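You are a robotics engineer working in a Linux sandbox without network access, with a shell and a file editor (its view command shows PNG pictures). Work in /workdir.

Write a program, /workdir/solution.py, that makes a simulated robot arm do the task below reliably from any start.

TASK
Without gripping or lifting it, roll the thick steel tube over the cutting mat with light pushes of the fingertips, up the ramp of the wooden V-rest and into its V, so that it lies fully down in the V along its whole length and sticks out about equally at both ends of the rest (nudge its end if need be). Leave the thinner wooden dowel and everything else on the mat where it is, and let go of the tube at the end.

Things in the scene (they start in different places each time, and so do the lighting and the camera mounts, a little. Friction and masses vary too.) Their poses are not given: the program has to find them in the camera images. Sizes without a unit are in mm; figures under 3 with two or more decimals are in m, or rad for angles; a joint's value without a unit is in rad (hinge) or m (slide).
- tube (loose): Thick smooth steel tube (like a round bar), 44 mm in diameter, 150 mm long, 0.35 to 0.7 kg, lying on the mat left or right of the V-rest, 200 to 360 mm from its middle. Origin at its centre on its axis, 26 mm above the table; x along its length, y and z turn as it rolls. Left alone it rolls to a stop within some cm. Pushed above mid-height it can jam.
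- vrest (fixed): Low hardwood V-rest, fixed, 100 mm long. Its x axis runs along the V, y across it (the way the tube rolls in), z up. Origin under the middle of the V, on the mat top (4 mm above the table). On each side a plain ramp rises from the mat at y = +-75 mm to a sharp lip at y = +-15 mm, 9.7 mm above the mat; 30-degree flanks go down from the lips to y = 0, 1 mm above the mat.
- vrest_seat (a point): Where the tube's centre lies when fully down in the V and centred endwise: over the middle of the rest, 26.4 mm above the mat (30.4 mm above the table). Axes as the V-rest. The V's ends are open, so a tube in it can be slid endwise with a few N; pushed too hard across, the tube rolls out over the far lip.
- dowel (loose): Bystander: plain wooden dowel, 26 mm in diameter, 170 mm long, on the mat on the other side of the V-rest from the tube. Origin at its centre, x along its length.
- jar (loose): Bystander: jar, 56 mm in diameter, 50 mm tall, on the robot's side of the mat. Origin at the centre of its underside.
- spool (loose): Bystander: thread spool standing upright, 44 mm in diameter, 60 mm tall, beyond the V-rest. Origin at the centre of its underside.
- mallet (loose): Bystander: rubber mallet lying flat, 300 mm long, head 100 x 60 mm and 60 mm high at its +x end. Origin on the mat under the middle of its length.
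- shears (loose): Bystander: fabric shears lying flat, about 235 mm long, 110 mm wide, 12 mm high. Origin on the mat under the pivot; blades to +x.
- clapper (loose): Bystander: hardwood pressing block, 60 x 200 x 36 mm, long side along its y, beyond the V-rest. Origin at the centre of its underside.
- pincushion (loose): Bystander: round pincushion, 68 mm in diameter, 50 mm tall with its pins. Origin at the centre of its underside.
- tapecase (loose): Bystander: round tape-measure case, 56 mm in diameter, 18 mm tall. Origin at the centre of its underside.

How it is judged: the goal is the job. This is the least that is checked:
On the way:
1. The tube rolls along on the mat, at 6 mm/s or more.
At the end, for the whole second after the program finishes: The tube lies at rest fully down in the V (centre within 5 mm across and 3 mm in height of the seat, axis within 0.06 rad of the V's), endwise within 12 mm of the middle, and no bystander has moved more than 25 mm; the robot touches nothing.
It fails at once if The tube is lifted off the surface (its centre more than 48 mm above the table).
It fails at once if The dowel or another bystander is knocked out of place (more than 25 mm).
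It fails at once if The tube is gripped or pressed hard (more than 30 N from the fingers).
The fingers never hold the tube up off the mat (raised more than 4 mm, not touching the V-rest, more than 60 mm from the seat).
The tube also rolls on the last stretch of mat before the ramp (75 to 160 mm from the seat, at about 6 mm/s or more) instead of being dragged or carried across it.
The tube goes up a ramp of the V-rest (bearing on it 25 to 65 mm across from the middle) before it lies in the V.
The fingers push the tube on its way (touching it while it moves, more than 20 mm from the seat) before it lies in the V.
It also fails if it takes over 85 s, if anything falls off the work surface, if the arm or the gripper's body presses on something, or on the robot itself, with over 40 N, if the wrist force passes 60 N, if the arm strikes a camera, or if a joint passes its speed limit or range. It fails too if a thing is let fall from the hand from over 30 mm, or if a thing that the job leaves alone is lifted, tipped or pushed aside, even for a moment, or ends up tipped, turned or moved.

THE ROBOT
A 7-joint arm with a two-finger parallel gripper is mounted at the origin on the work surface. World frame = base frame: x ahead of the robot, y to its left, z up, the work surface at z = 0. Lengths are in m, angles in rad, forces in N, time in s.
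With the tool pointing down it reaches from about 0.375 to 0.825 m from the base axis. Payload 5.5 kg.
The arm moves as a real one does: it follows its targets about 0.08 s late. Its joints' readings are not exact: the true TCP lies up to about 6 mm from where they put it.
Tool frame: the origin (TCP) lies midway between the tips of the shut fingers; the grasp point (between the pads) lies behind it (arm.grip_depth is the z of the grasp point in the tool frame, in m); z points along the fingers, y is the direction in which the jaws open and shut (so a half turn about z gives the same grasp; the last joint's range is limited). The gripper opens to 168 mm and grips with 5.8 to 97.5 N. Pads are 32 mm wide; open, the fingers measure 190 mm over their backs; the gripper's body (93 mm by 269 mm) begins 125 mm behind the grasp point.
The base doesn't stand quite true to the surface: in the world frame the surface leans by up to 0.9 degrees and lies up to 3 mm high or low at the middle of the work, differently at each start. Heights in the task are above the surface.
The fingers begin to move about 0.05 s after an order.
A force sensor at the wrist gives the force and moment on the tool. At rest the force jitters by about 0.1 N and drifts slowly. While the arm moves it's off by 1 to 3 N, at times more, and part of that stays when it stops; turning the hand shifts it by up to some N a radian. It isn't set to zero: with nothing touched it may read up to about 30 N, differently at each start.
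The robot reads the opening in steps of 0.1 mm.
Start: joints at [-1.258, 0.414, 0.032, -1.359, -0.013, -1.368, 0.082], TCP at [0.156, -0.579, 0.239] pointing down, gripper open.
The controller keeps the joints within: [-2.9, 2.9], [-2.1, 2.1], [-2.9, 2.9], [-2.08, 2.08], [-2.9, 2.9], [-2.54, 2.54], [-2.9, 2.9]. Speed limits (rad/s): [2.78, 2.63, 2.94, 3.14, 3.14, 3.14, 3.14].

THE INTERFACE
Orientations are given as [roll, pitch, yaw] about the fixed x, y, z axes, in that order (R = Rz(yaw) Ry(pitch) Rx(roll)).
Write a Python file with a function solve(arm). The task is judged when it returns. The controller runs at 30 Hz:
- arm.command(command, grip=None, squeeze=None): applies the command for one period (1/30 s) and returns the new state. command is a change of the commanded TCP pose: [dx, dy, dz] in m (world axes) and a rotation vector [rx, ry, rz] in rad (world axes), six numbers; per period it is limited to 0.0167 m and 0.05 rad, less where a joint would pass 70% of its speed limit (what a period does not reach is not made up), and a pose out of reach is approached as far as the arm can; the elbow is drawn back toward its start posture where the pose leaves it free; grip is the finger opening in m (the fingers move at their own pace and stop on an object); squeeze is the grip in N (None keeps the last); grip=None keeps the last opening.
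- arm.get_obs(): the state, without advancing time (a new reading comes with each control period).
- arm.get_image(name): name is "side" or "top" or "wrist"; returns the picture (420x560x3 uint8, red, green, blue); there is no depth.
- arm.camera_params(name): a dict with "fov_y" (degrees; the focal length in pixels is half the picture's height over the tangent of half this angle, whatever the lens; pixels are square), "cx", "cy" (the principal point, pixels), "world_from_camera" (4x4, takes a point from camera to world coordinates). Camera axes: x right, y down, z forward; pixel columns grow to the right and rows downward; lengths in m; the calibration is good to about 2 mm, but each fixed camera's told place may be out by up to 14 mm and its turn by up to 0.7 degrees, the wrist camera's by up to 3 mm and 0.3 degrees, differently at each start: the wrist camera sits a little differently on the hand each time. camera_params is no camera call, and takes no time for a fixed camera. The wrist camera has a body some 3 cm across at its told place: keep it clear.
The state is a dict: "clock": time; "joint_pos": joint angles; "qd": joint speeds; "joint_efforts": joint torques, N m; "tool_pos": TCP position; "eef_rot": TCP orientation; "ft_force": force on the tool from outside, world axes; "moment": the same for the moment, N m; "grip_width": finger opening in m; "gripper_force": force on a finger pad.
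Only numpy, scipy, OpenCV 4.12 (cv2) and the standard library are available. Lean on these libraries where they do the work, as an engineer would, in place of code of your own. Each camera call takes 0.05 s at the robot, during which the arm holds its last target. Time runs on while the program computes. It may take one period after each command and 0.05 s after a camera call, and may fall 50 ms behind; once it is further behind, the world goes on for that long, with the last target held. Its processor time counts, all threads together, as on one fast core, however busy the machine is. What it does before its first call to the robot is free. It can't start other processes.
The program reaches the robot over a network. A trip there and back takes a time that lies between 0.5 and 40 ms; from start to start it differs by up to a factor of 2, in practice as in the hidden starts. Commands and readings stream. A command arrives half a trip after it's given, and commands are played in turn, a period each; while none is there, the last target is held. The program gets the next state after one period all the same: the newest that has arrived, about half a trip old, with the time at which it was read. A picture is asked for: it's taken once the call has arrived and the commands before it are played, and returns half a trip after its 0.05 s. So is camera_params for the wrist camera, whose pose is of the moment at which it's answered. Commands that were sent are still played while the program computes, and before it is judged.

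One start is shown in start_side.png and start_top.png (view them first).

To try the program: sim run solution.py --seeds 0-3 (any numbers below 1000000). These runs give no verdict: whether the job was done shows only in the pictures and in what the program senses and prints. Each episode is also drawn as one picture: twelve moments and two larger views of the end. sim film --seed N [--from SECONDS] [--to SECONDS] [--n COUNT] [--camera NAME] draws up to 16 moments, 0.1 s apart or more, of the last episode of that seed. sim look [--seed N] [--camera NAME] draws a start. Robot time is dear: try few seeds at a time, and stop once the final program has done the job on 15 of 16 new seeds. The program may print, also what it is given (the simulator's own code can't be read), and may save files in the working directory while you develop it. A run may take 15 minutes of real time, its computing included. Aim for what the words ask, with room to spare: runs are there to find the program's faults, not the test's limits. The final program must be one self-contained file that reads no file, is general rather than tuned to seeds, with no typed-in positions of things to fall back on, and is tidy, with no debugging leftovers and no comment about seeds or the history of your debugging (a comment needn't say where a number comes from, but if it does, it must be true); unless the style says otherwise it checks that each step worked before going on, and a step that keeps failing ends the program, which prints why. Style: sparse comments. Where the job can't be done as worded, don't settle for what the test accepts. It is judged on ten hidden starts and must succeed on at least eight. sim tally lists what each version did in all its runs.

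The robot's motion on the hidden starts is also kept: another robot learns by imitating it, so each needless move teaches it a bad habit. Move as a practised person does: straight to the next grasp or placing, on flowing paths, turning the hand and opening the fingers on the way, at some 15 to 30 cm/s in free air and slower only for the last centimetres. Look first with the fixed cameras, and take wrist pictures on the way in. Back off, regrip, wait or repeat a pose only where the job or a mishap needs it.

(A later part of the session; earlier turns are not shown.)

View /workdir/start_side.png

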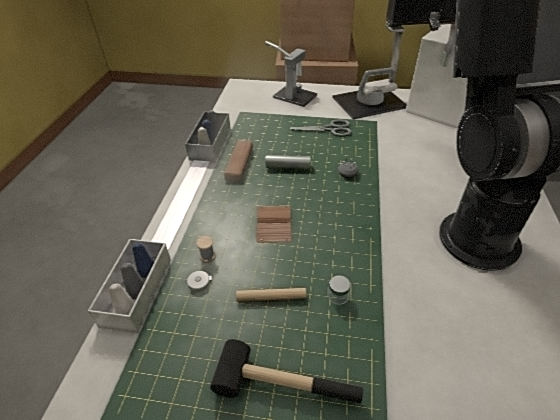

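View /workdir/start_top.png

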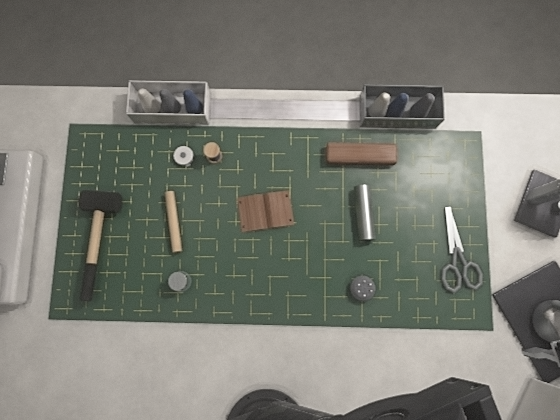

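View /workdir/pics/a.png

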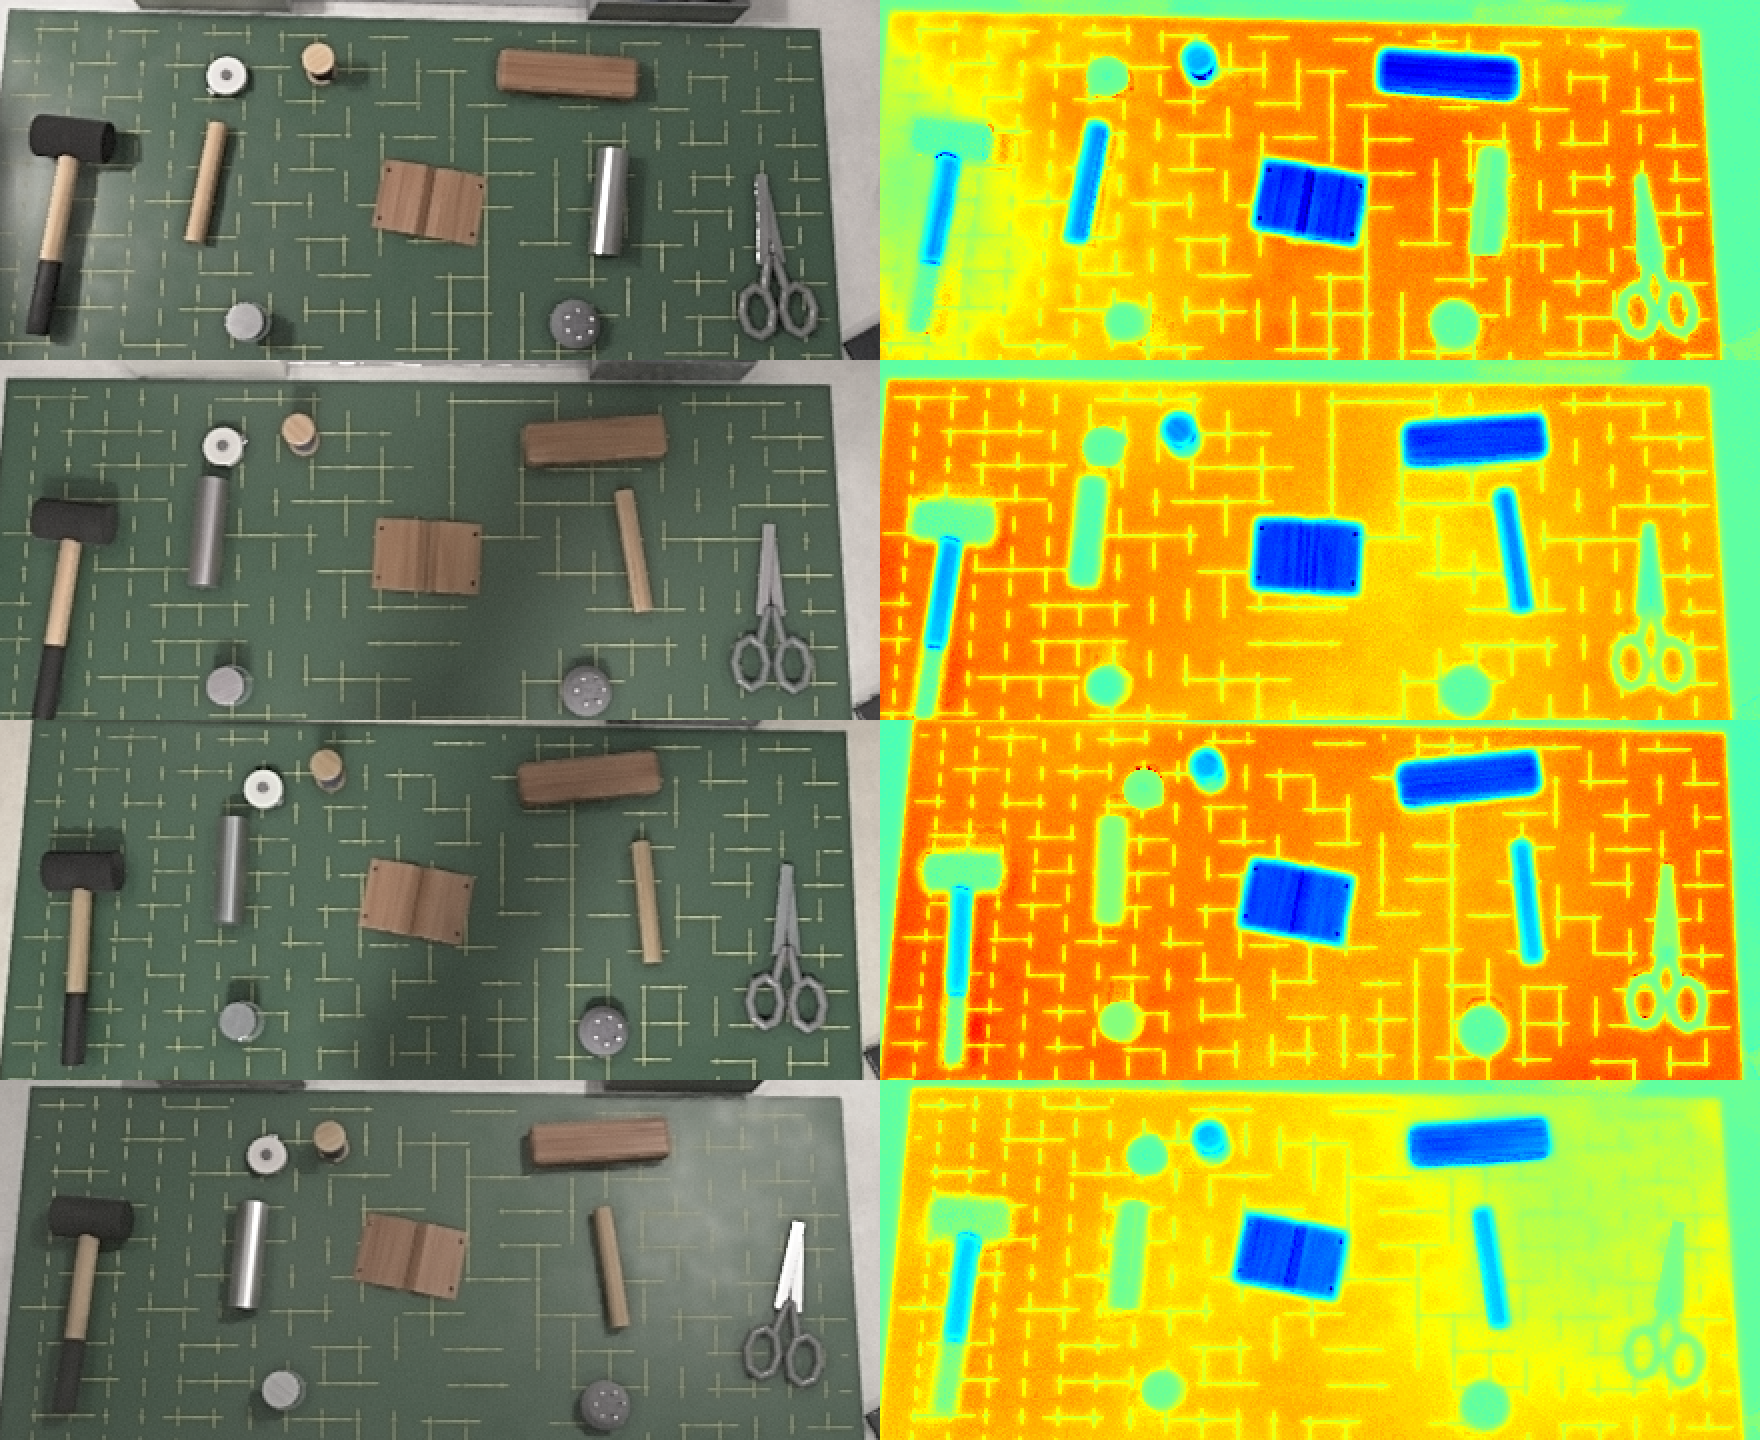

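```bash
cd /workdir; cat > vis.py <<'E'
import cv2
import numpy as np
from scipy.ndimage import map_coordinates
from scipy.optimize import least_squares

MAT = 0.004
RADIUS, LENGTH = 0.022, 0.150
REST_LENGTH, FOOT, LIP, LIP_HEIGHT, SEAT_HEIGHT = 0.100, 0.075, 0.015, 0.0097, 0.0264


def axes(yaw):
    c, s = np.cos(yaw), np.sin(yaw)
    return np.array([[c, -s, 0], [s, c, 0], [0, 0, 1.0]])


class View:
    def __init__(self, image, params):
        self.image = image
        rgb = image.astype(np.float32)
        self.green = rgb[..., 1] - rgb[..., 0]
        self.light = rgb.mean(axis=2)
        self.focal = image.shape[0] / 2 / np.tan(np.radians(params["fov_y"]) / 2)
        self.centre = np.array([params["cx"], params["cy"]])
        pose = np.array(params["world_from_camera"])
        self.rot, self.pos = pose[:3, :3], pose[:3, 3]

    def project(self, points):
        p = (points - self.pos) @ self.rot
        return self.centre + self.focal * p[..., :2] / p[..., 2:]

    def plan(self, channel, xs, ys, z):
        grid = np.stack(np.broadcast_arrays(xs[:, None], ys[None, :], z), axis=-1)
        return cv2.remap(channel, self.project(grid).astype(np.float32), None, cv2.INTER_LINEAR)


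def find_box(view, channel, xs, ys, z, size, yaws):
    cell = xs[1] - xs[0]
    plan = view.plan(channel, xs, ys, z)
    half = int((max(size) / 2 + 0.03) / cell)
    gx, gy = np.mgrid[-half:half + 1, -half:half + 1] * cell
    best = (-np.inf, None)
    for yaw in yaws:
        out = np.maximum(abs(gx * np.cos(yaw) + gy * np.sin(yaw)) - size[0] / 2,
                         abs(gy * np.cos(yaw) - gx * np.sin(yaw)) - size[1] / 2)
        inside, rim = np.clip(-out / cell, 0, 1), np.clip(out / cell, 0, 1) * (out < 0.016)
        score = cv2.filter2D(plan, -1, (inside / inside.sum() - rim / rim.sum()).astype(np.float32))
        i, j = np.unravel_index(score.argmax(), score.shape)
        if score[i, j] > best[0]:
            best = (score[i, j], np.array([xs[i], ys[j], z, yaw]))
    return best
E
cat > t2.py <<'E'
import pickle,glob,time
from vis import *
np.set_printoptions(precision=3,suppress=True,linewidth=200)
fs=sorted(glob.glob('data/s_*.pkl'),key=lambda f:int(f.split('_')[1]))
D=[pickle.load(open(f,'rb')) for f in fs]
for k,d in enumerate(D):
    t=time.process_time()
    v=View(d['top'],d['top_p'])
    g=v.green/(v.light+10)
    xs=np.arange(.3,.85,.003); ys=np.arange(-.5,.5,.003)
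    s,r=find_box(v,np.clip(-g/.12,0,1),xs,ys,MAT+.003,(.1,.15),np.arange(-.4,.41,.02))
    s2,u=find_box(v,np.clip(1-abs(g)/.12,0,1),xs,ys,MAT+RADIUS,(.15,.044),np.arange(-.4,.41,.02))
    l=(u[:3]-r[:3])@axes(r[3]); dy=u[3]-r[3]
    print(k,'%.2f %.2f'%(s,s2),r,u,'local',l[:2],'dyaw %.2f'%dy,'miss@foot %.3f miss@0 %.3f'%(l[0]+np.tan(dy)*(l[1]-np.sign(l[1])*.075),l[0]+np.tan(dy)*l[1]),'%.2f'%(time.process_time()-t))
E
python3 t2.py
```

```text
0 0.95 0.81 [ 0.588 -0.023  0.007 -0.2  ] [ 0.582 -0.254  0.026  0.04 ] local [ 0.04  -0.228] dyaw 0.24 miss@foot 0.003 miss@0 -0.016 0.29
1 0.96 0.78 [0.561 0.064 0.007 0.18 ] [ 0.564 -0.29   0.026 -0.02 ] local [-0.06  -0.349] dyaw -0.20 miss@foot -0.005 miss@0 0.010 0.29
2 0.94 0.79 [ 0.57  -0.017  0.007 -0.16 ] [ 0.573 -0.272  0.026 -0.1  ] local [ 0.044 -0.251] dyaw 0.06 miss@foot 0.033 miss@0 0.028 0.29
3 0.96 0.74 [ 0.546 -0.035  0.007  0.02 ] [ 0.588 -0.314  0.026 -0.1  ] local [ 0.036 -0.28 ] dyaw -0.12 miss@foot 0.061 miss@0 0.070 0.29
4 0.97 0.72 [ 0.588  0.031  0.007 -0.1  ] [ 0.546  0.271  0.026 -0.12 ] local [-0.066  0.235] dyaw -0.02 miss@foot -0.069 miss@0 -0.070 0.29
5 0.94 0.69 [ 0.588  0.004  0.007 -0.18 ] [ 0.582 -0.275  0.026 -0.1  ] local [ 0.044 -0.276] dyaw 0.08 miss@foot 0.028 miss@0 0.022 0.29
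6 0.95 0.80 [ 0.576  0.037  0.007 -0.1  ] [ 0.591 -0.284  0.026  0.08 ] local [ 0.047 -0.318] dyaw 0.18 miss@foot 0.003 miss@0 -0.011 0.29
7 0.94 0.71 [ 0.57  -0.02   0.007 -0.04 ] [ 0.597  0.286  0.026 -0.04 ] local [0.015 0.307] dyaw 0.00 miss@foot 0.015 miss@0 0.015 0.29
8 0.95 0.80 [ 0.606 -0.017  0.007  0.1  ] [0.603 0.31  0.026 0.08 ] local [0.03  0.326] dyaw -0.02 miss@foot 0.025 miss@0 0.023 0.29
9 0.95 0.84 [0.561 0.04  0.007 0.12 ] [ 0.597  0.268  0.026 -0.02 ] local [0.063 0.222] dyaw -0.14 miss@foot 0.042 miss@0 0.032 0.29
10 0.94 0.79 [ 0.597 -0.029  0.007 -0.14 ] [ 0.567 -0.251  0.026  0.04 ] local [ 0.001 -0.224] dyaw 0.18 miss@foot -0.026 miss@0 -0.039 0.29
11 0.95 0.81 [ 0.534  0.001  0.007 -0.18 ] [ 0.534  0.304  0.026 -0.1  ] local [-0.054  0.298] dyaw 0.08 miss@foot -0.036 miss@0 -0.030 0.28
12 0.96 0.75 [ 0.555  0.052  0.007 -0.14 ] [ 0.594 -0.251  0.026 -0.12 ] local [ 0.081 -0.295] dyaw 0.02 miss@foot 0.077 miss@0 0.075 0.29
13 0.95 0.79 [ 0.606  0.043  0.007 -0.1  ] [ 0.612 -0.245  0.026 -0.12 ] local [ 0.035 -0.286] dyaw -0.02 miss@foot 0.039 miss@0 0.040 0.28
14 0.96 0.74 [ 0.588 -0.002  0.007  0.16 ] [0.576 0.295 0.026 0.04 ] local [0.035 0.295] dyaw -0.12 miss@foot 0.009 miss@0 -0.000 0.29
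15 0.95 0.77 [ 0.582  0.037  0.007 -0.18 ] [ 0.576  0.265  0.026 -0.04 ] local [-0.047  0.223] dyaw 0.14 miss@foot -0.026 miss@0 -0.015 0.29
16 0.96 0.77 [ 0.576 -0.023  0.007 -0.06 ] [0.54  0.286 0.026 0.02 ] local [-0.054  0.306] dyaw 0.08 miss@foot -0.036 miss@0 -0.030 0.29
17 0.94 0.70 [ 0.567 -0.017  0.007 -0.06 ] [ 0.537 -0.275  0.026  0.1  ] local [-0.014 -0.259] dyaw 0.16 miss@foot -0.044 miss@0 -0.056 0.28
18 0.96 0.78 [ 0.567  0.028  0.007 -0.16 ] [0.603 0.289 0.026 0.02 ] local [-0.006  0.263] dyaw 0.18 miss@foot 0.028 miss@0 0.042 0.28
19 0.93 0.78 [ 0.555 -0.014  0.007  0.02 ] [0.567 0.247 0.026 0.1  ] local [0.017 0.261] dyaw 0.08 miss@foot 0.032 miss@0 0.038 0.28
20 0.95 0.84 [ 0.576  0.055  0.007 -0.18 ] [0.57  0.307 0.026 0.02 ] local [-0.051  0.247] dyaw 0.20 miss@foot -0.016 miss@0 -0.001 0.29
21 0.92 0.68 [ 0.6    0.022  0.007 -0.16 ] [ 0.594  0.325  0.026 -0.12 ] local [-0.054  0.298] dyaw 0.04 miss@foot -0.045 miss@0 -0.042 0.29
22 0.94 0.67 [ 0.558 -0.035  0.007  0.06 ] [0.567 0.307 0.026 0.08 ] local [0.029 0.341] dyaw 0.02 miss@foot 0.035 miss@0 0.036 0.28
23 0.96 0.58 [ 0.582  0.004  0.007 -0.16 ] [ 0.579 -0.296  0.026 -0.12 ] local [ 0.045 -0.297] dyaw 0.04 miss@foot 0.036 miss@0 0.033 0.28
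```

```bash
cd /workdir; cat > mot.py <<'E'
from scipy.spatial.transform import Rotation
DT = 1 / 30
def tool_rot(heading, tilt):
    return Rotation.from_euler("xyz", [np.pi, -tilt, heading])
class Hand:
    def __init__(self, arm):
        self.arm = arm
        self.state = arm.get_obs()
        self.pose = np.r_[self.state["tool_pos"], self.state["eef_rot"][2], -self.state["eef_rot"][1]]
        self.log=[]
    def step(self, pose, grip=None):
        turn = (tool_rot(*pose[3:]) * tool_rot(*self.pose[3:]).inv()).as_rotvec()
        self.state = self.arm.command(np.r_[pose[:3] - self.pose[:3], turn], grip=grip)
        self.pose = np.array(pose)
        self.log.append((self.pose,self.state))
    def move(self, goal, T, grip=None):
        a=self.pose.copy(); n=int(T/DT)
        for i in range(1,n+1):
            u=i/n; self.step(a+(np.array(goal)-a)*(3*u*u-2*u**3),grip)
    def wait(self,n):
        for i in range(n): self.step(self.pose)
import pickle,os
class Rec:
    def __init__(s,arm,hand): s.arm=arm; s.hand=hand; s.shots=[]
    def snap(s,n,tag=''):
        im=s.arm.get_image(n); p=s.arm.camera_params(n)
        s.shots.append((n,tag,im,p,s.hand.state,s.hand.pose)); return View(im,p)
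    def save(s,name):
        import time
        pickle.dump((s.shots,s.hand.log),open(f'/workdir/data/{name}_{time.time_ns()}.pkl','wb'))
def survey(v):
    g=v.green/(v.light+10)
    xs=np.arange(.4,.75,.003); ys=np.arange(-.45,.45,.003)
    s,r=find_box(v,np.clip(-g/.12,0,1),xs,ys,MAT+.003,(.1,.15),np.arange(-.3,.31,.02))
    s2,u=find_box(v,np.clip(1-abs(g)/.12,0,1),xs,ys,MAT+RADIUS,(.15,.044),np.arange(-.3,.31,.02))
    return r,u
E
cat > e1_.py <<'E'
def solve(arm):
    np.set_printoptions(precision=4,suppress=True)
    h=Hand(arm); R=Rec(arm,h)
    r,u=survey(R.snap('top')); R.snap('side'); R.snap('wrist')
    hd=u[3]+np.sign(r[1]-u[1])*np.pi/2; f=np.array([np.cos(hd),np.sin(hd),0])
    p=u[:3]-f*.05
    h.move([p[0],p[1],.14,hd,.35],3.5,grip=.08); h.wait(8); R.snap('wrist'); print(h.pose,h.state['tool_pos'],h.state['eef_rot'],h.state['joint_pos'])
    h.move([p[0],p[1],.07,hd,.35],.8); h.wait(8); R.snap('wrist'); R.snap('side'); R.snap('top')
    p=r[:3]-f*.1
    h.move([p[0],p[1],.08,hd,.35],1.2); h.wait(8); R.snap('wrist'); R.snap('side');R.snap('top'); print(h.pose,h.state['tool_pos'],h.state['eef_rot'],h.state['joint_pos'])
    R.save('e1')
E
cat vis.py mot.py e1_.py > e1.py; sim run e1.py --seeds 3-4
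cat > show.py <<'E'
import pickle,glob,sys,cv2,numpy as np
ims=[]
for f in sorted(glob.glob(f'data/{sys.argv[1]}_*.pkl'))[-int(sys.argv[2]):]:
    ims+=[s[2][...,::-1] for s in pickle.load(open(f,'rb'))[0][int(sys.argv[3]):]]
while len(ims)%4: ims.append(ims[0]*0)
cv2.imwrite('pics/a.png',np.vstack([np.hstack(ims[i:i+4]) for i in range(0,len(ims),4)]))
E
python3 show.py e1 2 3
```

View /workdir/pics/a.png

```text
seed 3: ran (8.8 s, 0.12 s of it while the program computed)
  peaks (forces smoothed over 0.04 s; joint_speed as a share of its limit): {'wrist_N': 2.2, 'joint_speed': 0.32}
  printed:
    [ 0.584  -0.3648  0.14    1.4708  0.35  ] [ 0.5836 -0.3657  0.1408] [-3.1415 -0.3485  1.4715] [-0.938   0.7831  0.5251 -1.0235 -0.0447 -1.5561 -1.9887]
    [ 0.537  -0.1355  0.08    1.4708  0.35  ] [ 0.5363 -0.1365  0.0809] [-3.1414 -0.3501  1.4682] [-0.6276  0.5127  0.2672 -1.6345  0.2286 -1.1209 -1.9664]
seed 4: ran (8.68 s, 0.12 s of it while the program computed)
  peaks (forces smoothed over 0.04 s; joint_speed as a share of its limit): {'wrist_N': 2.17, 'joint_speed': 0.32}
  printed:
    [ 0.578  -0.3258  0.14    1.4708  0.35  ] [ 0.5774 -0.3268  0.1407] [-3.1413 -0.3486  1.4712] [-0.9116  0.7133  0.4909 -1.1478  0.0056 -1.4845 -1.9771]
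    [ 0.576  -0.0965  0.08    1.4708  0.35  ] [ 0.575  -0.0978  0.0807] [-3.1409 -0.35    1.4672] [-0.5466  0.5422  0.2783 -1.5838  0.2238 -1.1142 -1.8761]
seed 3 drawn, picture: /workdir/pics/film_26_3.png
seed 4 drawn, picture: /workdir/pics/film_26_4.png
2 run
```

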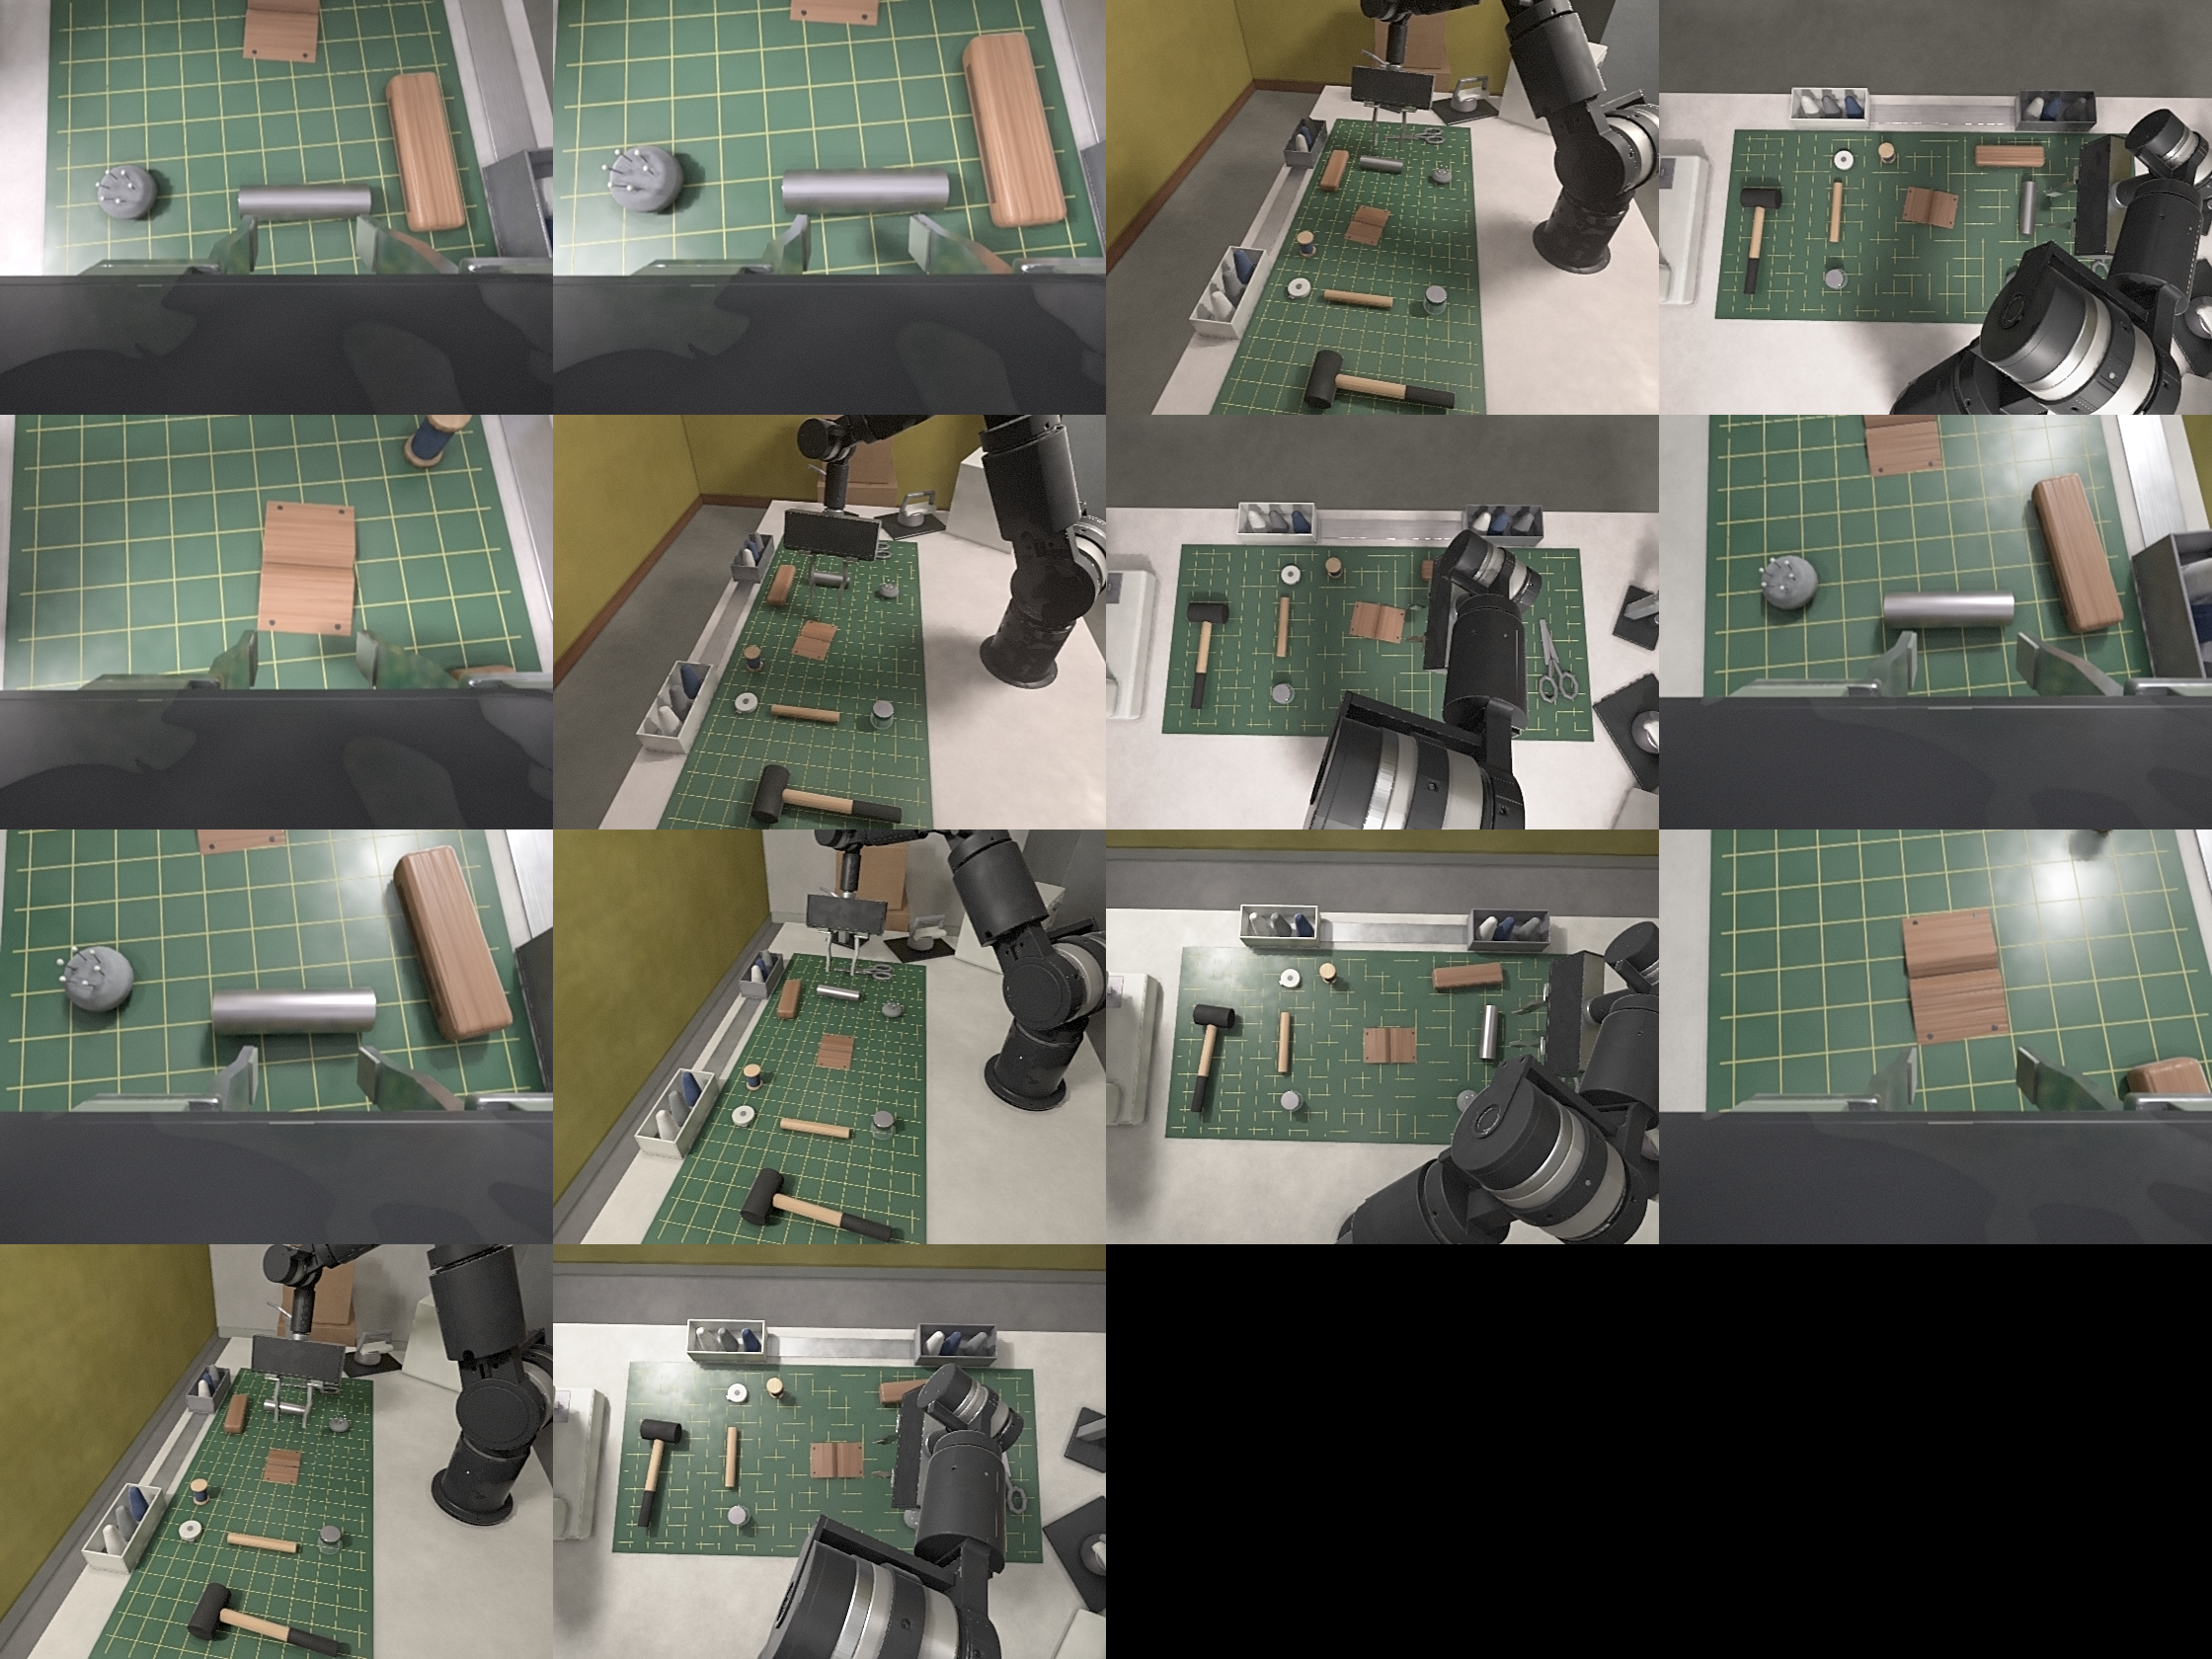

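```bash
cd /workdir; cat > t3.py <<'E'
import pickle,glob
from vis import *
np.set_printoptions(precision=4,suppress=True,linewidth=200)
S=[pickle.load(open(f,'rb'))[0] for f in sorted(glob.glob('data/e1_*.pkl'))]
rows=[]
for s in S:
    a=cv2.resize(s[4][2][150:300,190:450,::-1],None,fx=4,fy=4,interpolation=cv2.INTER_CUBIC)
    b=cv2.resize(s[2][2][180:330,0:260,::-1],None,fx=4,fy=4,interpolation=cv2.INTER_CUBIC)
    rows.append(np.hstack([a,b]))
cv2.imwrite('pics/a.png',np.vstack(rows))
# grid fit
from scipy.optimize import minimize
for s in S:
  for i in (3,4,7):
    v=View(s[i][2],s[i][3]); im=v.image.astype(np.float32)
    y=im[...,0]+im[...,1]
    th=cv2.morphologyEx(y,cv2.MORPH_TOPHAT,np.ones((7,7)))
    gr=cv2.medianBlur(np.clip(v.green+100,0,255).astype(np.uint8),11)>118
    gr=cv2.erode(gr.astype(np.uint8),np.ones((9,9)))>0
    m=(th>70)&gr; m[265:]=0
    vv,uu=np.nonzero(m); w=np.sqrt(th[m]/100)
    n=(np.c_[uu,vv]-v.centre)/v.focal
    def res(p,sc=None):
        k,x0,y0,a,z,tx,ty=p
        r2=(n**2).sum(1,keepdims=True); q=n*(1+k*r2)
        from scipy.spatial.transform import Rotation as Ro
        d=np.c_[q,np.ones(len(q))]@v.rot.T@Ro.from_rotvec([tx,ty,a]).as_matrix().T
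        P=v.pos[:2]+d[:,:2]*((z-v.pos[2])/d[:,2:])-[x0,y0]
        e=(P+.025)%.05-.025
        return np.where(abs(e[:,0])<abs(e[:,1]),e[:,0],e[:,1])*1000
    best=min(((np.minimum(abs(res([.03,x,y,0,.004,0,0])),4).mean(),x,y) for x in np.arange(0,.05,.003) for y in np.arange(0,.05,.003)))
    o=least_squares(res,[.03,best[1],best[2],0,.004,0,0],loss='cauchy',x_scale=[10,1,1,3,1,3,3])
    print(i,o.x,np.median(abs(o.fun)),len(uu))
E
python3 t3.py
```

View /workdir/pics/a.png

```text
3 [ 0.001   0.0525  0.0001  0.002   0.0062  0.0045 -0.0131] 0.779765484723402 2202
4 [ 0.0004  0.0521 -0.0004  0.0016  0.0064  0.0054 -0.0126] 0.7279017126088083 3586
7 [ 0.0001  0.0029  0.0495  0.0014  0.0053  0.0048 -0.0117] 0.7106745556136675 2247
3 [-0.0017  0.0433  0.0455  0.0041  0.0008 -0.0032  0.0088] 0.762974002663501 871
4 [ 0.0004  0.045   0.0457  0.0038  0.0017 -0.0013  0.0086] 0.7612631468999418 2193
7 [ 0.0005  0.0457  0.0456  0.0033  0.0012 -0.0031  0.0088] 0.7702577853295547 1886
```

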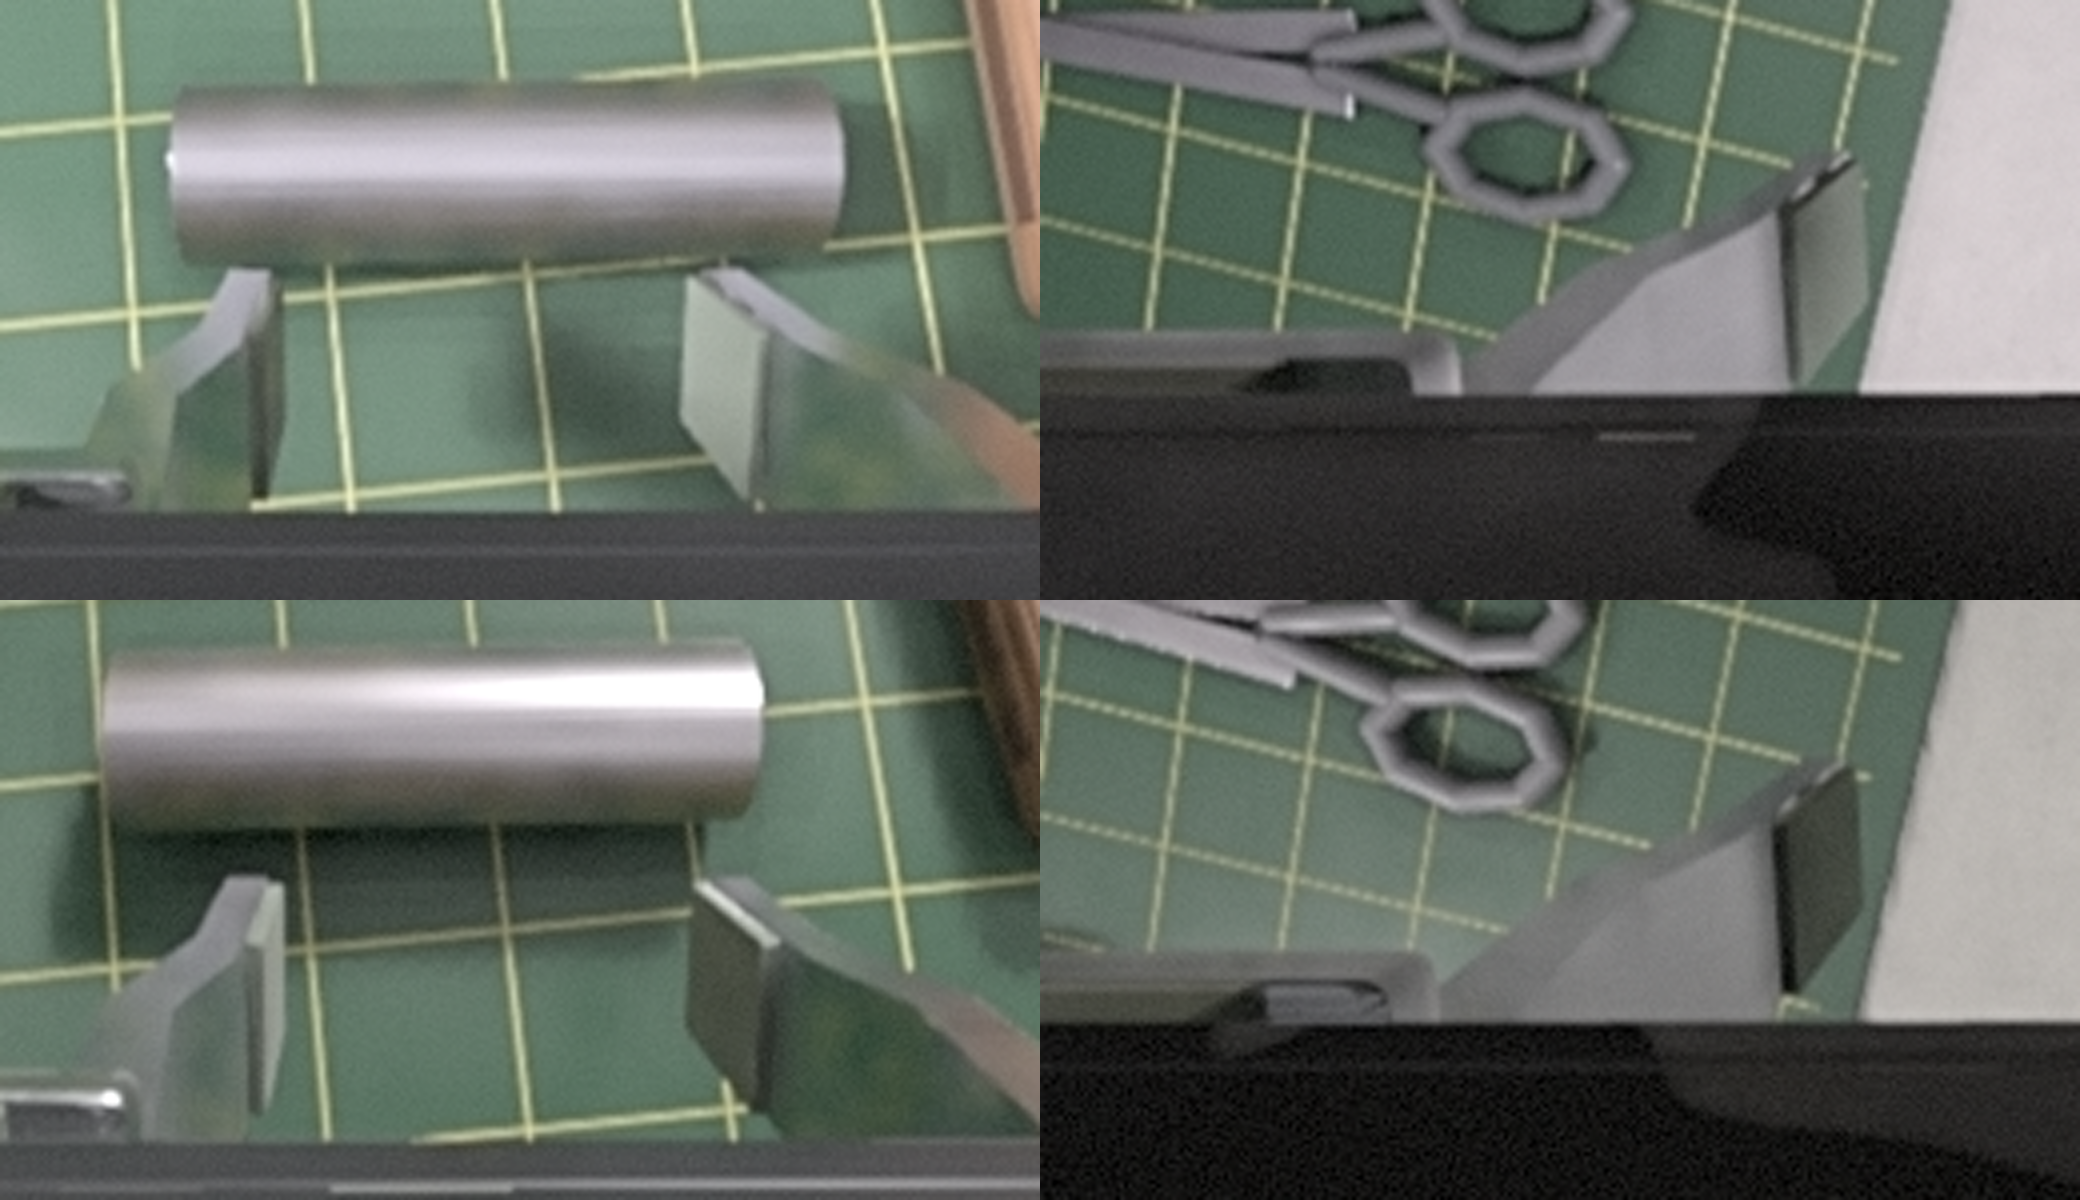

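```bash
cd /workdir; cat >> vis.py <<'E'


GRID = 0.05
CLEAR_ROWS = 268


def mat_height(view, near, guess):
    """Height of the mat at the point `near`, from the size of its printed grid."""
    ridge = cv2.morphologyEx(view.light, cv2.MORPH_TOPHAT, np.ones((7, 7)))
    on_mat = cv2.medianBlur((view.green > 0.1 * view.light).astype(np.uint8), 11)
    lines = (ridge > 0.2 * view.light) & (cv2.erode(on_mat, np.ones((7, 7))) > 0)
    rows, cols = np.nonzero(lines[:CLEAR_ROWS])
    pixels = np.c_[cols, rows][::max(1, len(rows) // 1200)]
    rays = np.c_[(pixels - view.centre) / view.focal, np.ones(len(pixels))] @ view.rot.T

    def on_plane(z, turn=(0, 0, 0)):
        d = rays @ Rotation.from_rotvec(turn).as_matrix()
        return d[:, :2] * (z - view.pos[2]) / d[:, 2:]

    def misses(p):
        return abs((on_plane(p[2], p[3:]) - p[:2] + GRID / 2) % GRID - GRID / 2).min(axis=1)

    heights = guess + np.arange(-0.016, 0.017, 0.004)
    waves = np.array([np.exp(2j * np.pi * on_plane(z) / GRID).mean(axis=0) for z in heights])
    k = abs(waves).sum(axis=1).argmax()
    start = np.r_[np.angle(waves[k]) * GRID / (2 * np.pi), heights[k], 0, 0, 0]
    fit = least_squares(misses, start, loss="cauchy", f_scale=0.001, x_scale=[1, 1, 1, 3, 3, 3], max_nfev=25)
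    normal = Rotation.from_rotvec(fit.x[3:]).apply([0, 0, 1])
    z = view.pos[2] + (fit.x[2] - view.pos[2] - normal[:2] @ (near[:2] - view.pos[:2])) / normal[2]
    return z, normal, np.median(fit.fun), len(pixels)


def tube_outline(view, pose):
    """Points on the tube's silhouette, and a step along it at each."""
    frame = axes(pose[3])
    eye = (view.pos - pose[:3]) @ frame
    facing, spread = np.arctan2(eye[2], eye[1]), np.arccos(RADIUS / np.hypot(eye[1], eye[2]))
    along = np.linspace(-0.46, 0.46, 24) * LENGTH
    parts = [(along, np.full(24, facing + s * spread)) for s in (-1, 1)]
    for s in (-1, 1):
        hidden = s * eye[0] < LENGTH / 2
        arc = np.linspace(-0.75, 0.75, 12) * spread + facing + (0 if hidden else np.pi)
        parts.append((np.full(12, s * LENGTH / 2), arc))
    return [np.c_[x, RADIUS * np.cos(a), RADIUS * np.sin(a)] for x, a in parts]


def rest_outline(view, pose):
    eye = (view.pos - pose[:3]) @ axes(pose[3])
    along, across = np.linspace(-0.45, 0.45, 16) * REST_LENGTH, np.linspace(-0.93, 0.93, 24) * FOOT
    parts = [np.c_[along, np.full(16, s * FOOT), np.zeros(16)] for s in (-1, 1)]
    for s in (-1, 1):
        hidden = s * eye[0] < REST_LENGTH / 2
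        parts.append(np.c_[np.full(24, s * REST_LENGTH / 2), across, hidden * rest_profile(across)])
    return parts


def rest_profile(y):
    return np.interp(abs(y), [0, LIP, FOOT], [0.001, LIP_HEIGHT, 0])


def fit_outline(view, outline, pose, free, reaches, rows=420):
    pose = np.array(pose, float)
    channel = view.green / (view.light + 60)
    for reach in reaches:
        parts = outline(view, pose)
        local = np.vstack(parts)
        place = lambda p, pts=local: view.project(pts @ axes(p[3]).T + p[:3])
        pixels = place(pose)
        normals = np.vstack([np.gradient(place(pose, part), axis=0) for part in parts])[:, ::-1] * [1, -1]
        normals /= np.linalg.norm(normals, axis=1, keepdims=True)
        normals *= np.sign(np.sum(normals * (pixels - pixels.mean(axis=0)), axis=1, keepdims=True))
        steps = np.arange(-reach - 4, reach + 4.1, 0.5)
        probes = (pixels[:, None] + steps[:, None] * normals[:, None]).astype(np.float32)
        profile = cv2.remap(channel, probes, None, cv2.INTER_LINEAR)
        kernel = np.r_[-np.linspace(0.1, 1, 8), 0, np.linspace(1, 0.1, 8)] / 4.4
        rise = cv2.filter2D(profile, -1, kernel[None])[:, 8:-8]
        offset, strength = steps[8:-8][rise.argmax(axis=1)], rise.max(axis=1)
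        seen = (strength > 0.025) & np.all((probes > 0) & (probes < [559, rows]), axis=(1, 2))
        edges = pixels + offset[:, None] * normals
        def misses(values):
            trial = pose.copy()
            trial[free] = values
            return np.sum((place(trial) - edges) * normals, axis=1) * seen
        fit = least_squares(misses, pose[free], loss="cauchy", f_scale=max(0.7, reach / 6), x_scale=np.array([1, 1, 1, 15.])[free], max_nfev=15)
        pose[free] = fit.x
    good = seen & (abs(fit.fun) < 1.5)
    view.dbg=(place(pose),edges,good,seen)
    return pose, [g.mean().round(2) for g in np.split(good, np.cumsum([len(p) for p in parts])[:-1])]
E
sed -i 's/^from scipy.ndimage.*/from scipy.spatial.transform import Rotation/' vis.py
cat > t4.py <<'E'
import pickle,glob,time
from vis import *
exec(open('mot.py').read())
np.set_printoptions(precision=4,suppress=True,linewidth=200,legacy='1.25')
S=[pickle.load(open(f,'rb'))[0] for f in sorted(glob.glob('data/e1_*.pkl'))]
ims=[]
def draw(v):
    p,e,g,s=v.dbg; c=p.mean(0).astype(int); o=np.clip(c-[110,80],0,[340,260])
    im=cv2.resize(v.image[o[1]:o[1]+160,o[0]:o[0]+220,::-1],None,fx=3,fy=3,interpolation=cv2.INTER_CUBIC)
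    for a,b,gg,ss in zip(p,e,g,s):
        cv2.circle(im,tuple(((a-o+.5)*3).astype(int)),1,(255,0,0),-1)
        if ss and not gg: cv2.circle(im,tuple(((b-o+.5)*3).astype(int)),2,(0,0,255),-1)
    ims.append(im)
if __name__=='__main__':
 for s in S:
  v=View(*s[0][2:4]); r,u=survey(v); r[2]=MAT
  r,q=fit_outline(v,rest_outline,r,[0,1,3],[3,2]);print('top',r,q)
  u,q=fit_outline(v,tube_outline,u,[0,1,3],[3,2]);print('top',u,q)
  for i in (3,4):
    v=View(*s[i][2:4]); t=time.process_time(); m=mat_height(v,u,MAT); print(m,time.process_time()-t)
    u[2]=m[0]+RADIUS; t=time.process_time()
    u,q=fit_outline(v,tube_outline,u,[0,1,3],[25,10,4,3],CLEAR_ROWS);print(u,q,time.process_time()-t); draw(v)
    print('  free z',fit_outline(v,tube_outline,u,[0,1,2,3],[3,3],CLEAR_ROWS))
  v=View(*s[7][2:4]); m=mat_height(v,r,MAT); print(m); r[2]=m[0]
  r,q=fit_outline(v,rest_outline,r,[0,1,3],[25,10,4,3],CLEAR_ROWS);print(r,q); draw(v)
  print('  free z',fit_outline(v,rest_outline,r,[0,1,2,3],[3,3],CLEAR_ROWS))
 cv2.imwrite('pics/a.png',np.vstack([np.hstack(ims[i:i+3]) for i in range(0,len(ims),3)]))
E
python3 t4.py
```

View /workdir/pics/a.png

```text
top [ 0.5871  0.0028  0.004  -0.1805] [1.0, 1.0, 1.0, 1.0]
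top [ 0.5823 -0.2745  0.026  -0.1059] [0.79, 1.0, 0.83, 0.83]
(0.005357968401276503, array([0.0131, 0.0045, 0.9999]), 0.0008759669451875729, 1242) 0.015823023000000047
[ 0.5905 -0.2772  0.0274 -0.0186] [0.88, 0.04, 1.0, 0.75] 0.012153319000000051
  free z (array([ 0.5906, -0.2773,  0.028 , -0.0146]), [0.88, 0.12, 0.92, 0.67])
(0.005388161634038602, array([0.012 , 0.004 , 0.9999]), 0.000722498270375245, 1219) 0.015578531999999923
[ 0.591  -0.2823  0.0274  0.0491] [0.46, 0.29, 0.75, 0.75] 0.011075358999999896
  free z (array([ 0.5908, -0.2825,  0.0283,  0.047 ]), [0.46, 0.29, 0.75, 0.75])
(0.004332771531681545, array([0.0123, 0.0044, 0.9999]), 0.0007595874596869265, 1333)
[ 0.5959 -0.0012  0.0043 -0.1717] [1.0, 1.0, 0.96, 0.96]
  free z (array([ 0.5956, -0.0023,  0.0076, -0.1715]), [1.0, 1.0, 1.0, 1.0])
top [ 0.5468 -0.0351  0.004   0.0312] [1.0, 1.0, 1.0, 1.0]
top [ 0.5881 -0.314   0.026  -0.089 ] [0.96, 1.0, 1.0, 1.0]
(0.002414954128311997, array([-0.0099, -0.0016,  0.9999]), 0.0008784827254556746, 1311) 0.015831821999999995
[ 0.5787 -0.3068  0.0244 -0.0847] [1.0, 0.67, 0.67, 0.5] 0.012692579999999953
  free z (array([ 0.5791, -0.3075,  0.0271, -0.0844]), [1.0, 0.58, 0.5, 0.83])
(0.0018701416530050863, array([-0.0084, -0.0006,  1.    ]), 0.0007833631588311449, 1400) 0.01428154100000012
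[ 0.5808 -0.3072  0.0239 -0.0833] [0.96, 0.58, 0.58, 0.92] 0.007782626000000015
  free z (array([ 0.5809, -0.3073,  0.0243, -0.0823]), [0.96, 0.5, 0.58, 0.92])
(0.0017323516952562623, array([-0.0067, -0.0026,  1.    ]), 0.0007877151409650812, 1252)
[ 0.5437 -0.0295  0.0017  0.0308] [1.0, 1.0, 1.0, 1.0]
  free z (array([ 0.5434, -0.0307,  0.0051,  0.0323]), [0.94, 1.0, 1.0, 1.0])
```

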